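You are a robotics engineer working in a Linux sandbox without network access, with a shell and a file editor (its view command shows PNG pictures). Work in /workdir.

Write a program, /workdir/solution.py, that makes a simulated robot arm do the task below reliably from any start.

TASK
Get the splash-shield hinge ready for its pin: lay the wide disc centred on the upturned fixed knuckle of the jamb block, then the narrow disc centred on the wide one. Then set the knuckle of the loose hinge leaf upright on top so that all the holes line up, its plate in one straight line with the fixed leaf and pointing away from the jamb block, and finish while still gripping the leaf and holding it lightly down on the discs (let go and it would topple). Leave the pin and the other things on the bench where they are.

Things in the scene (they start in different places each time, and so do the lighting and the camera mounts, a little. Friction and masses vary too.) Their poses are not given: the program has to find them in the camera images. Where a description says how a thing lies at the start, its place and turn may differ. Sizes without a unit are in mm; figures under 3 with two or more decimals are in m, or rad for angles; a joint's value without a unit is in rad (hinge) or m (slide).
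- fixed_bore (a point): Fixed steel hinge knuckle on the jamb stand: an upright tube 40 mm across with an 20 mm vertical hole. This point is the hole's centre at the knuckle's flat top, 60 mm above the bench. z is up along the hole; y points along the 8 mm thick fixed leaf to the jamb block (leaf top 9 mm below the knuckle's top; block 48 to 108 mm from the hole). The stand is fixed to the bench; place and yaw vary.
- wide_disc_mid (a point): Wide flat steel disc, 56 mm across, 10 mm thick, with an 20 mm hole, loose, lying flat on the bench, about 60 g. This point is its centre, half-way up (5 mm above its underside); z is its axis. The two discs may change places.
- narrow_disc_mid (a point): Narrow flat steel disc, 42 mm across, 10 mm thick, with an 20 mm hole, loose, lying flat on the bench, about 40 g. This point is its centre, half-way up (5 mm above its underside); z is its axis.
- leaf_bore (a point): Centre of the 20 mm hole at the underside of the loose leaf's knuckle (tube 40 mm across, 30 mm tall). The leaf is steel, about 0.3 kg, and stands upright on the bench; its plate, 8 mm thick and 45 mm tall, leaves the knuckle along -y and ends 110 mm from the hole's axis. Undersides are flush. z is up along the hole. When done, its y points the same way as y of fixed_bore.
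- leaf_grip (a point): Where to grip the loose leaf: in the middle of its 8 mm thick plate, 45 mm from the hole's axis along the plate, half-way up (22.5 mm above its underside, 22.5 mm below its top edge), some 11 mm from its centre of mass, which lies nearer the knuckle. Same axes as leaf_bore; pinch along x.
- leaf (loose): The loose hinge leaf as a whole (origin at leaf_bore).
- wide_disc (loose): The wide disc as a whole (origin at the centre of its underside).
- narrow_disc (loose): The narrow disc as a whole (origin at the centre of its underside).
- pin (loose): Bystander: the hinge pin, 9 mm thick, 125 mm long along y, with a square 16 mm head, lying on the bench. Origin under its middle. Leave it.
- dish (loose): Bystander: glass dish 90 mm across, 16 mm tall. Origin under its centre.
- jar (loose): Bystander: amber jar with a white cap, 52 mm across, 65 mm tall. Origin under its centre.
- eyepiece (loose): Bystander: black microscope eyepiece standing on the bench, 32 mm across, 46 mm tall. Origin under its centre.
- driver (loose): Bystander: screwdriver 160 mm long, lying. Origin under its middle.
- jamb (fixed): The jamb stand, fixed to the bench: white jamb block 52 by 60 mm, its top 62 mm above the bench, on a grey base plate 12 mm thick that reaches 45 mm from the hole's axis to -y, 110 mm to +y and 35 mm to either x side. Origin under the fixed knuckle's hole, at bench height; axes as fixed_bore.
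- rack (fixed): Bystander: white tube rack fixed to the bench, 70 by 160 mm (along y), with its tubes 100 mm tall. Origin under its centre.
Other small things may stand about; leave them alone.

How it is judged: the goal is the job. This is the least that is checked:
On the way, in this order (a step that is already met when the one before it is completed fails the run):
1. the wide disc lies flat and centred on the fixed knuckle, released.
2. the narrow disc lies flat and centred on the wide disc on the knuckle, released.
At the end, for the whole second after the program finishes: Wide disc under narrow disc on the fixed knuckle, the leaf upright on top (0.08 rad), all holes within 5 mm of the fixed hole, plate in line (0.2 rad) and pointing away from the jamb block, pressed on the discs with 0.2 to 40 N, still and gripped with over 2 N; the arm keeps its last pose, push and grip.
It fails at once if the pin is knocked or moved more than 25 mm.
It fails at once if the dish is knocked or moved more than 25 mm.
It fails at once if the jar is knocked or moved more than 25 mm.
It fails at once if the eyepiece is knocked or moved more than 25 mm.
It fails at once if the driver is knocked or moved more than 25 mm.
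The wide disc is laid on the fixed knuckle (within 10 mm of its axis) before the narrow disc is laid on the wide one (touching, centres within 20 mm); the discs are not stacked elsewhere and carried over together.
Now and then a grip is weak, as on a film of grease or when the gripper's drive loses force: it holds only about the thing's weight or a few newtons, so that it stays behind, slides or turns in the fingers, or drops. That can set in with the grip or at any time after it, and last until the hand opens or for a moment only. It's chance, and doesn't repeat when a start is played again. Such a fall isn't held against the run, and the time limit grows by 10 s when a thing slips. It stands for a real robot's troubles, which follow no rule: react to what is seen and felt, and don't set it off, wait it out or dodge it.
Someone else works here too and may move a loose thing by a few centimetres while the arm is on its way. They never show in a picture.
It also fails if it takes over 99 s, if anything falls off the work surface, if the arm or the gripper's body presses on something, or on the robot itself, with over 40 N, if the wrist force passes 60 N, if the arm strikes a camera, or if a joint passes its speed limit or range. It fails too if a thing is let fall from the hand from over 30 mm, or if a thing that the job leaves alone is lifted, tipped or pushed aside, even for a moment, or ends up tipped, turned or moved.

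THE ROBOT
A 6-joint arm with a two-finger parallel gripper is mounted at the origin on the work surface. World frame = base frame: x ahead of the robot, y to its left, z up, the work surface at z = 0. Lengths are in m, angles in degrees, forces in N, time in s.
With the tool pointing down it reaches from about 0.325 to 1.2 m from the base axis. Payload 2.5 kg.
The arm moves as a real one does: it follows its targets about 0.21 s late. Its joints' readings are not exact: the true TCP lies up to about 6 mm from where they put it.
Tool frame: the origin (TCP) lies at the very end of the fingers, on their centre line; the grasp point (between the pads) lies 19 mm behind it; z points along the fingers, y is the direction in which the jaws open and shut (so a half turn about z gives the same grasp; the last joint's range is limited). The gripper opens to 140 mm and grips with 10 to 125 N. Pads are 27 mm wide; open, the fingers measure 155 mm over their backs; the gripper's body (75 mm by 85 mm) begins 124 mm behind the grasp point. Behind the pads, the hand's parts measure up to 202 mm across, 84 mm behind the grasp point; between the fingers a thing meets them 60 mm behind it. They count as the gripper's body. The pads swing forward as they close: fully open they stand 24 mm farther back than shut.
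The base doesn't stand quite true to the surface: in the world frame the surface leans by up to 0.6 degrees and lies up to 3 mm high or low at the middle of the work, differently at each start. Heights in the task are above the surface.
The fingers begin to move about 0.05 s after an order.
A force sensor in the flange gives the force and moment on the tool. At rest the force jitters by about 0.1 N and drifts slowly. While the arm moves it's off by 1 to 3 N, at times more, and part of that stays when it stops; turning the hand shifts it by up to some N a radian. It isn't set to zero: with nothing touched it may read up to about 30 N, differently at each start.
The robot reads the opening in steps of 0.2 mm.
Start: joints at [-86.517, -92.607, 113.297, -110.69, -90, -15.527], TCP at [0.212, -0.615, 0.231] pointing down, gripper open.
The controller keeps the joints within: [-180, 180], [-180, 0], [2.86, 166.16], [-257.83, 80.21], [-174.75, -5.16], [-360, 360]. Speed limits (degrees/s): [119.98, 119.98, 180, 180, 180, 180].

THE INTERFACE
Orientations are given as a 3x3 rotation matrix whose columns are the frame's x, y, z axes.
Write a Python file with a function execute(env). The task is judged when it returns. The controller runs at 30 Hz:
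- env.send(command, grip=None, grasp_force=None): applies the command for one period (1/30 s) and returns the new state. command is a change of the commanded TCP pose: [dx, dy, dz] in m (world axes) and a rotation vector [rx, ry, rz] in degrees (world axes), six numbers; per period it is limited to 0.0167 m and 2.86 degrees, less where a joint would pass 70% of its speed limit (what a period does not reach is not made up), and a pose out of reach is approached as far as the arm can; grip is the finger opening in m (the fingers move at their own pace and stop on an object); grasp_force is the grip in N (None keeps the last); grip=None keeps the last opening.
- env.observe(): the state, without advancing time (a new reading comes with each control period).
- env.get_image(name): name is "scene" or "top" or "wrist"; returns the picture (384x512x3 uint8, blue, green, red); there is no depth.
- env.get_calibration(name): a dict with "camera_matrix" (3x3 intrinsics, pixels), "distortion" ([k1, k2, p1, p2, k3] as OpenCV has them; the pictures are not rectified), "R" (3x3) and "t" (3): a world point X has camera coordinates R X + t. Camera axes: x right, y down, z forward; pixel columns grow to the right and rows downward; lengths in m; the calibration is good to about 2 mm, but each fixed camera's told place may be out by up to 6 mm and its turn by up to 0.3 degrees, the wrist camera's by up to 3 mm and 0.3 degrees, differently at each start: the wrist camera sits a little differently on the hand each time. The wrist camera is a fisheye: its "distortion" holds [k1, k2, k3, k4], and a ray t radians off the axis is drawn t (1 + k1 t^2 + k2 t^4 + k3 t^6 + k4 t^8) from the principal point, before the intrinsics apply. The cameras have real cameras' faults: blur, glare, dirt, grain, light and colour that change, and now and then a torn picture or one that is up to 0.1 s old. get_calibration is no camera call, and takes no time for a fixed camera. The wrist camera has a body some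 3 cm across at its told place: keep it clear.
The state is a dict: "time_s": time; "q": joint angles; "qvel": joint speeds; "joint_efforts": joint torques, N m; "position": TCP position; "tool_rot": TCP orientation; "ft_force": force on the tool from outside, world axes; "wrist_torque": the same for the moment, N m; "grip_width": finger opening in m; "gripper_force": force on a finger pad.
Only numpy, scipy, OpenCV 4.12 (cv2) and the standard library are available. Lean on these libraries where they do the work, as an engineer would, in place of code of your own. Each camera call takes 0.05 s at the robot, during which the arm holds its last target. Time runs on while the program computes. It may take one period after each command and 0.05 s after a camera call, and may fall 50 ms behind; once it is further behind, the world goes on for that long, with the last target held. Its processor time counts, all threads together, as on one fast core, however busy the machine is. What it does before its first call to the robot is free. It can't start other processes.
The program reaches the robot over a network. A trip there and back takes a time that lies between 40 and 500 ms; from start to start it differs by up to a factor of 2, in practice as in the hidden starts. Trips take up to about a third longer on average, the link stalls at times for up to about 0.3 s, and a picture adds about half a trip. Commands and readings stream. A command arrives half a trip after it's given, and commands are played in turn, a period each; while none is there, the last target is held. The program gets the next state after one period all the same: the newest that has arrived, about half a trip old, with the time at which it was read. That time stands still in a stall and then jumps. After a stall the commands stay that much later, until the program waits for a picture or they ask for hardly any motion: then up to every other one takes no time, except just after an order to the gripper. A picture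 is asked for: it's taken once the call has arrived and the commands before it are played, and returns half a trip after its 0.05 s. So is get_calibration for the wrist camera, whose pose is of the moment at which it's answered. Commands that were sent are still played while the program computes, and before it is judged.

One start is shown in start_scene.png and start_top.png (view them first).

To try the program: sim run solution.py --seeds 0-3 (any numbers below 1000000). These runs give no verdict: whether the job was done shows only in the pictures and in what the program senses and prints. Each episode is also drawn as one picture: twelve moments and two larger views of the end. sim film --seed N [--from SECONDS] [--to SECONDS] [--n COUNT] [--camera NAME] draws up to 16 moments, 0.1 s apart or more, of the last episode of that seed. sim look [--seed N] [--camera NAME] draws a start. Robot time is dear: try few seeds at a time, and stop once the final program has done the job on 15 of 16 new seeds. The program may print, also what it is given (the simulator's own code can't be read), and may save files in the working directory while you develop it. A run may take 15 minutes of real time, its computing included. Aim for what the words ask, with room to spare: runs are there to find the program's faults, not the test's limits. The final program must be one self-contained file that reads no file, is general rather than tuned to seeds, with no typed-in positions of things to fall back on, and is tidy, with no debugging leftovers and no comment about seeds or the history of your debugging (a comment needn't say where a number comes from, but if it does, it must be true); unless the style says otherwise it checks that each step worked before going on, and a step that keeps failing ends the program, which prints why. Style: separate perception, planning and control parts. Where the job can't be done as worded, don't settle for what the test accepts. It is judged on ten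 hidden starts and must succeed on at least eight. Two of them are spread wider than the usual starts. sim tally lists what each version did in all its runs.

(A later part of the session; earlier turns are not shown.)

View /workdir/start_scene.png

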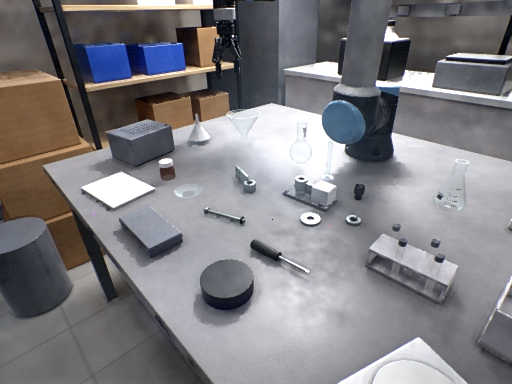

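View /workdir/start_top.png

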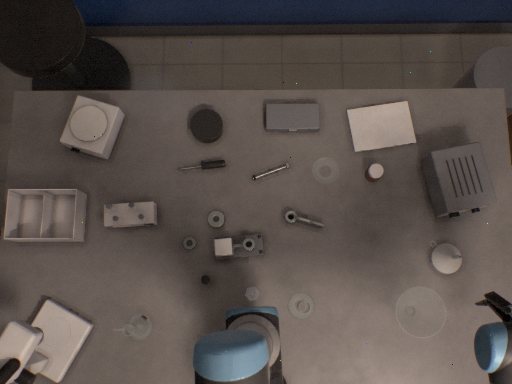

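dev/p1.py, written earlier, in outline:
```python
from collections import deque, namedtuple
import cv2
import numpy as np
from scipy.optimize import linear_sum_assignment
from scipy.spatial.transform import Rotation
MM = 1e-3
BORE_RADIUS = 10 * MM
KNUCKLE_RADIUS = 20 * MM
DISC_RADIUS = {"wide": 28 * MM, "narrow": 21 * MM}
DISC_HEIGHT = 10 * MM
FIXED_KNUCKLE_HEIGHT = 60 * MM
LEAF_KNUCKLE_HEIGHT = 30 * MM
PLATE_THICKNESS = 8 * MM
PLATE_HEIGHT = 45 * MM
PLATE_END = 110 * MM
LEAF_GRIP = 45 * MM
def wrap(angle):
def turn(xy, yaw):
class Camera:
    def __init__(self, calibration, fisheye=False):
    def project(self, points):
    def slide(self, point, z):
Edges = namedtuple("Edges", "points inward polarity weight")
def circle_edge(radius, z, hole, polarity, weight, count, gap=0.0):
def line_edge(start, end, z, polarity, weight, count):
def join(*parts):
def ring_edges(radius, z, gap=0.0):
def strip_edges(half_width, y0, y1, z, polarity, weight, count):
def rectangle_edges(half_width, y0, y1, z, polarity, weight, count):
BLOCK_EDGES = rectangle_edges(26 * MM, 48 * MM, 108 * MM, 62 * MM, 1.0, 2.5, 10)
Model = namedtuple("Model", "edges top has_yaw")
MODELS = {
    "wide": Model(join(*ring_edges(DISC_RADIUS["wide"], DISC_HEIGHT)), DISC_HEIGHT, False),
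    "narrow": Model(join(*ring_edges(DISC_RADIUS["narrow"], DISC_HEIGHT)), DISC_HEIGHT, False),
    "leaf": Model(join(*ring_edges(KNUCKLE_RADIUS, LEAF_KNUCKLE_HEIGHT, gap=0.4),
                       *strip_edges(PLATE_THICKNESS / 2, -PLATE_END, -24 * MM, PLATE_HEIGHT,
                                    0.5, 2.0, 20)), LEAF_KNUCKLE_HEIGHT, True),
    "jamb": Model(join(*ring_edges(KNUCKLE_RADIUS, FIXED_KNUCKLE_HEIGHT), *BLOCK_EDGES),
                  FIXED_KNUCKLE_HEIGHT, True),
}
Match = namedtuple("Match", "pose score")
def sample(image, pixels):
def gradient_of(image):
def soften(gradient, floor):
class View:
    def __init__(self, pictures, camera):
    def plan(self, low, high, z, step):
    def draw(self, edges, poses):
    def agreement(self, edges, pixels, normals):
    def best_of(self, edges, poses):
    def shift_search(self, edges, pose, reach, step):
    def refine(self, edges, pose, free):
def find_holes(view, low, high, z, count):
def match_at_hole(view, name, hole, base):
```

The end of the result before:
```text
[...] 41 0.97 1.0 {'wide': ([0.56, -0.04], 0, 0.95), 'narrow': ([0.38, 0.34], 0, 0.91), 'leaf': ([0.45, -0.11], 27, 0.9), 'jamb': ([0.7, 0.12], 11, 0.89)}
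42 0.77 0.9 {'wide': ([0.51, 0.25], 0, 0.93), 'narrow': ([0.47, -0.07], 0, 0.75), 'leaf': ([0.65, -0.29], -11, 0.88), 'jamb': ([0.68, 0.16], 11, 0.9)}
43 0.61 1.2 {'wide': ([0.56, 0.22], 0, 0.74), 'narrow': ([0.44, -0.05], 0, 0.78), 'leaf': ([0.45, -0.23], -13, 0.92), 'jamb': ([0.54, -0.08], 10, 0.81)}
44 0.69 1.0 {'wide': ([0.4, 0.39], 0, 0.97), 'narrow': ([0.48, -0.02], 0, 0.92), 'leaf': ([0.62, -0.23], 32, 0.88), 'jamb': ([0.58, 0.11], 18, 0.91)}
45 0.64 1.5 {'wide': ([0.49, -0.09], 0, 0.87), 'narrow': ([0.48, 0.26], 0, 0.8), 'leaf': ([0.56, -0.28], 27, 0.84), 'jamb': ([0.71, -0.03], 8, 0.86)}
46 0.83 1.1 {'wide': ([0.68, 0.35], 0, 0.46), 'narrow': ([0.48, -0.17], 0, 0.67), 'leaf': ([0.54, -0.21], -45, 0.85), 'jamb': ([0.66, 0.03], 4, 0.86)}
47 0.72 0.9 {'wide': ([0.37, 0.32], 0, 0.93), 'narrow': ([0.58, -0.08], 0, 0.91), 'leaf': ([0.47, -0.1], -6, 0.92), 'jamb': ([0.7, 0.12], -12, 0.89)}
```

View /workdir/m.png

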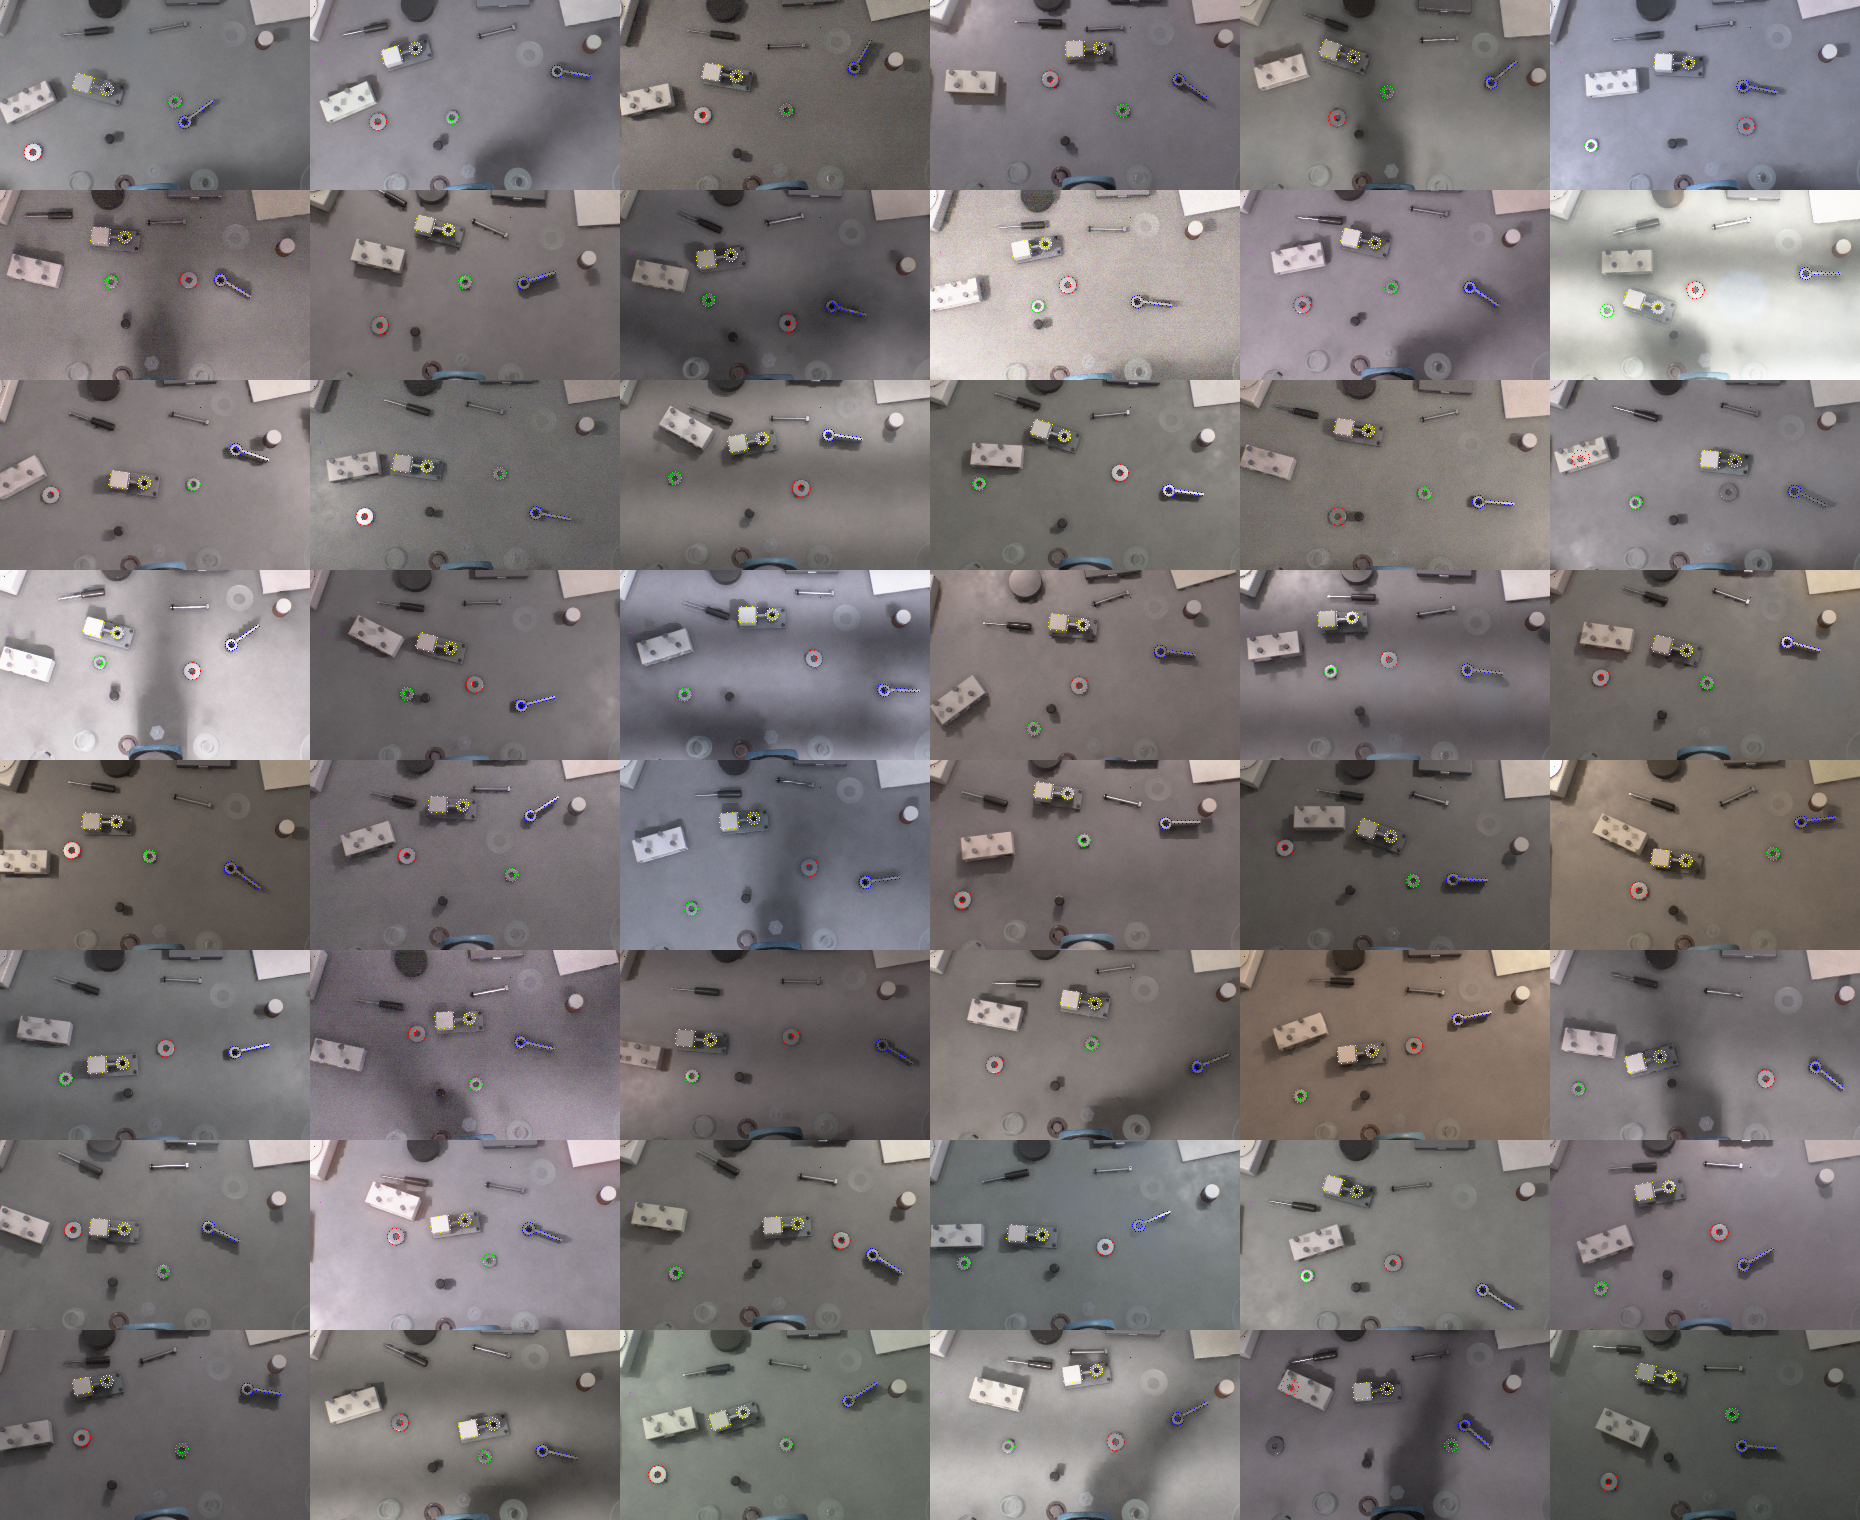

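```bash
cd /workdir; cat > dev/t2.py <<'E'
import sys,pickle,time; sys.path.insert(0,'dev')
from p1 import *
np.set_printoptions(precision=4,suppress=True)
D=pickle.load(open('dev/d/probe_7104.pk','rb'))
W=[View([d[1]],Camera(d[2],True)) for d in D if d[0]=='wrist'][1:]
T=View([d[1] for d in D[:3]],Camera(D[0][2]))
S=View([d[1] for d in D[3:5]],Camera(D[3][2]))
for v in [T]+W:
    r=find_parts(v,list(MODELS),(0.3,-0.6),(0.95,0.6),0,14)
    for k,m in r.items():
        f=v.refine(MODELS[k].edges,m.pose,[0,1,3] if MODELS[k].has_yaw else [0,1])
        g=v.refine(MODELS[k].edges,f.pose,[0,1,2,3] if MODELS[k].has_yaw else [0,1,2])
        print(k,round(m.score,2),f.pose,round(f.score,2),g.pose)
    print()
out=[]
for z in (0.04,0.05,0.06,0.07):
    row=[]
    for v in (T,W[2],W[3],W[4],S):
        im,_=v.plan((0.42,0.27),(0.64,0.53),z,0.00075); row.append(im)
    out.append(np.hstack(row))
cv2.imwrite('m.png',np.vstack(out))
E
python3 dev/t2.py
```

View /workdir/m.png

```text
wide 0.97 [0.3739 0.3991 0.     0.    ] 0.97 [ 0.3774  0.4194 -0.0747  0.    ]
narrow 0.81 [ 0.525  -0.0517  0.      0.    ] 0.81 [ 0.5427 -0.0539 -0.1218  0.    ]
leaf 0.88 [ 0.4562 -0.0818  0.      0.626 ] 0.87 [ 0.4681 -0.086  -0.1156  0.624 ]
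jamb 0.87 [0.5599 0.1593 0.     5.9985] 0.86 [ 0.5617  0.1608 -0.0098  5.9975]

wide 0.87 [0.3577 0.4115 0.     0.    ] 0.85 [ 0.3517  0.4253 -0.0109  0.    ]
narrow 0.94 [ 0.5159 -0.0476  0.      0.    ] 0.94 [ 0.5118 -0.042  -0.0186  0.    ]
leaf 0.88 [ 0.4477 -0.0781  0.      0.6326] 0.9 [ 0.4375 -0.0711 -0.0267  0.6246]
jamb 0.82 [0.5495 0.167  0.     6.0024] 0.82 [0.5504 0.1587 0.0086 5.9971]

wide 0.91 [0.358  0.4036 0.     0.    ] 0.9 [0.3603 0.4002 0.0039 0.    ]
narrow 0.83 [ 0.5162 -0.0493  0.      0.    ] 0.85 [ 0.5095 -0.0533 -0.0304  0.    ]
leaf 0.86 [ 0.4481 -0.0799  0.      0.6413] 0.79 [ 0.4357 -0.0862 -0.0326  0.6289]
jamb 0.76 [0.549 0.162 0.    5.995] 0.68 [ 0.5489  0.162  -0.0001  5.9945]

wide 0.48 [0.4493 0.4852 0.     0.    ] 0.36 [ 0.4425  0.4955 -0.0161  0.    ]
narrow 0.73 [ 0.5163 -0.0498  0.      0.    ] 0.73 [ 0.505  -0.0791 -0.0472  0.    ]
leaf 0.44 [0.4881 0.509  0.     1.4807] 0.4 [ 0.444   0.6214 -0.1441  1.4862]
jamb 0.74 [0.5496 0.1585 0.     5.997 ] 0.68 [0.5494 0.1584 0.0011 5.9936]

wide 0.94 [0.3577 0.4012 0.     0.    ] 0.93 [ 0.3554  0.4037 -0.0029  0.    ]
narrow 0.79 [ 0.5166 -0.0506  0.      0.    ] 0.78 [ 0.5084 -0.0638 -0.0288  0.    ]
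leaf 0.4 [0.4503 0.5092 0.     1.5489] 0.4 [ 0.442   0.5276 -0.015   1.5763]
jamb 0.68 [0.5491 0.159  0.     5.9937] 0.67 [ 0.5489  0.1595 -0.0016  5.9951]

wide 0.88 [0.3564 0.4072 0.     0.    ] 0.85 [ 0.3486  0.4205 -0.0103  0.    ]
narrow 0.79 [ 0.5165 -0.05    0.      0.    ] 0.79 [ 0.5117 -0.0506 -0.0157  0.    ]
leaf 0.51 [0.7461 0.1535 0.     3.2653] 0.51 [ 0.7662  0.1841 -0.0523  3.2491]
jamb 0.8 [0.5494 0.1632 0.     5.998 ] 0.72 [0.5501 0.1597 0.004  5.9974]

wide 0.84 [0.358  0.4126 0.     0.    ] 0.81 [ 0.3497  0.4337 -0.0134  0.    ]
narrow 0.92 [ 0.5164 -0.0489  0.      0.    ] 0.91 [ 0.5148 -0.0464 -0.0099  0.    ]
leaf 0.88 [ 0.4481 -0.0795  0.      0.6317] 0.9 [ 0.4416 -0.0761 -0.018   0.6234]
jamb 0.87 [0.5501 0.1651 0.     6.    ] 0.84 [0.5503 0.1606 0.0043 5.9986]

[ WARN:0@3.124] global loadsave.cpp:1063 imwrite_ Unsupported depth image for selected encoder is fallbacked to CV_8U.
```

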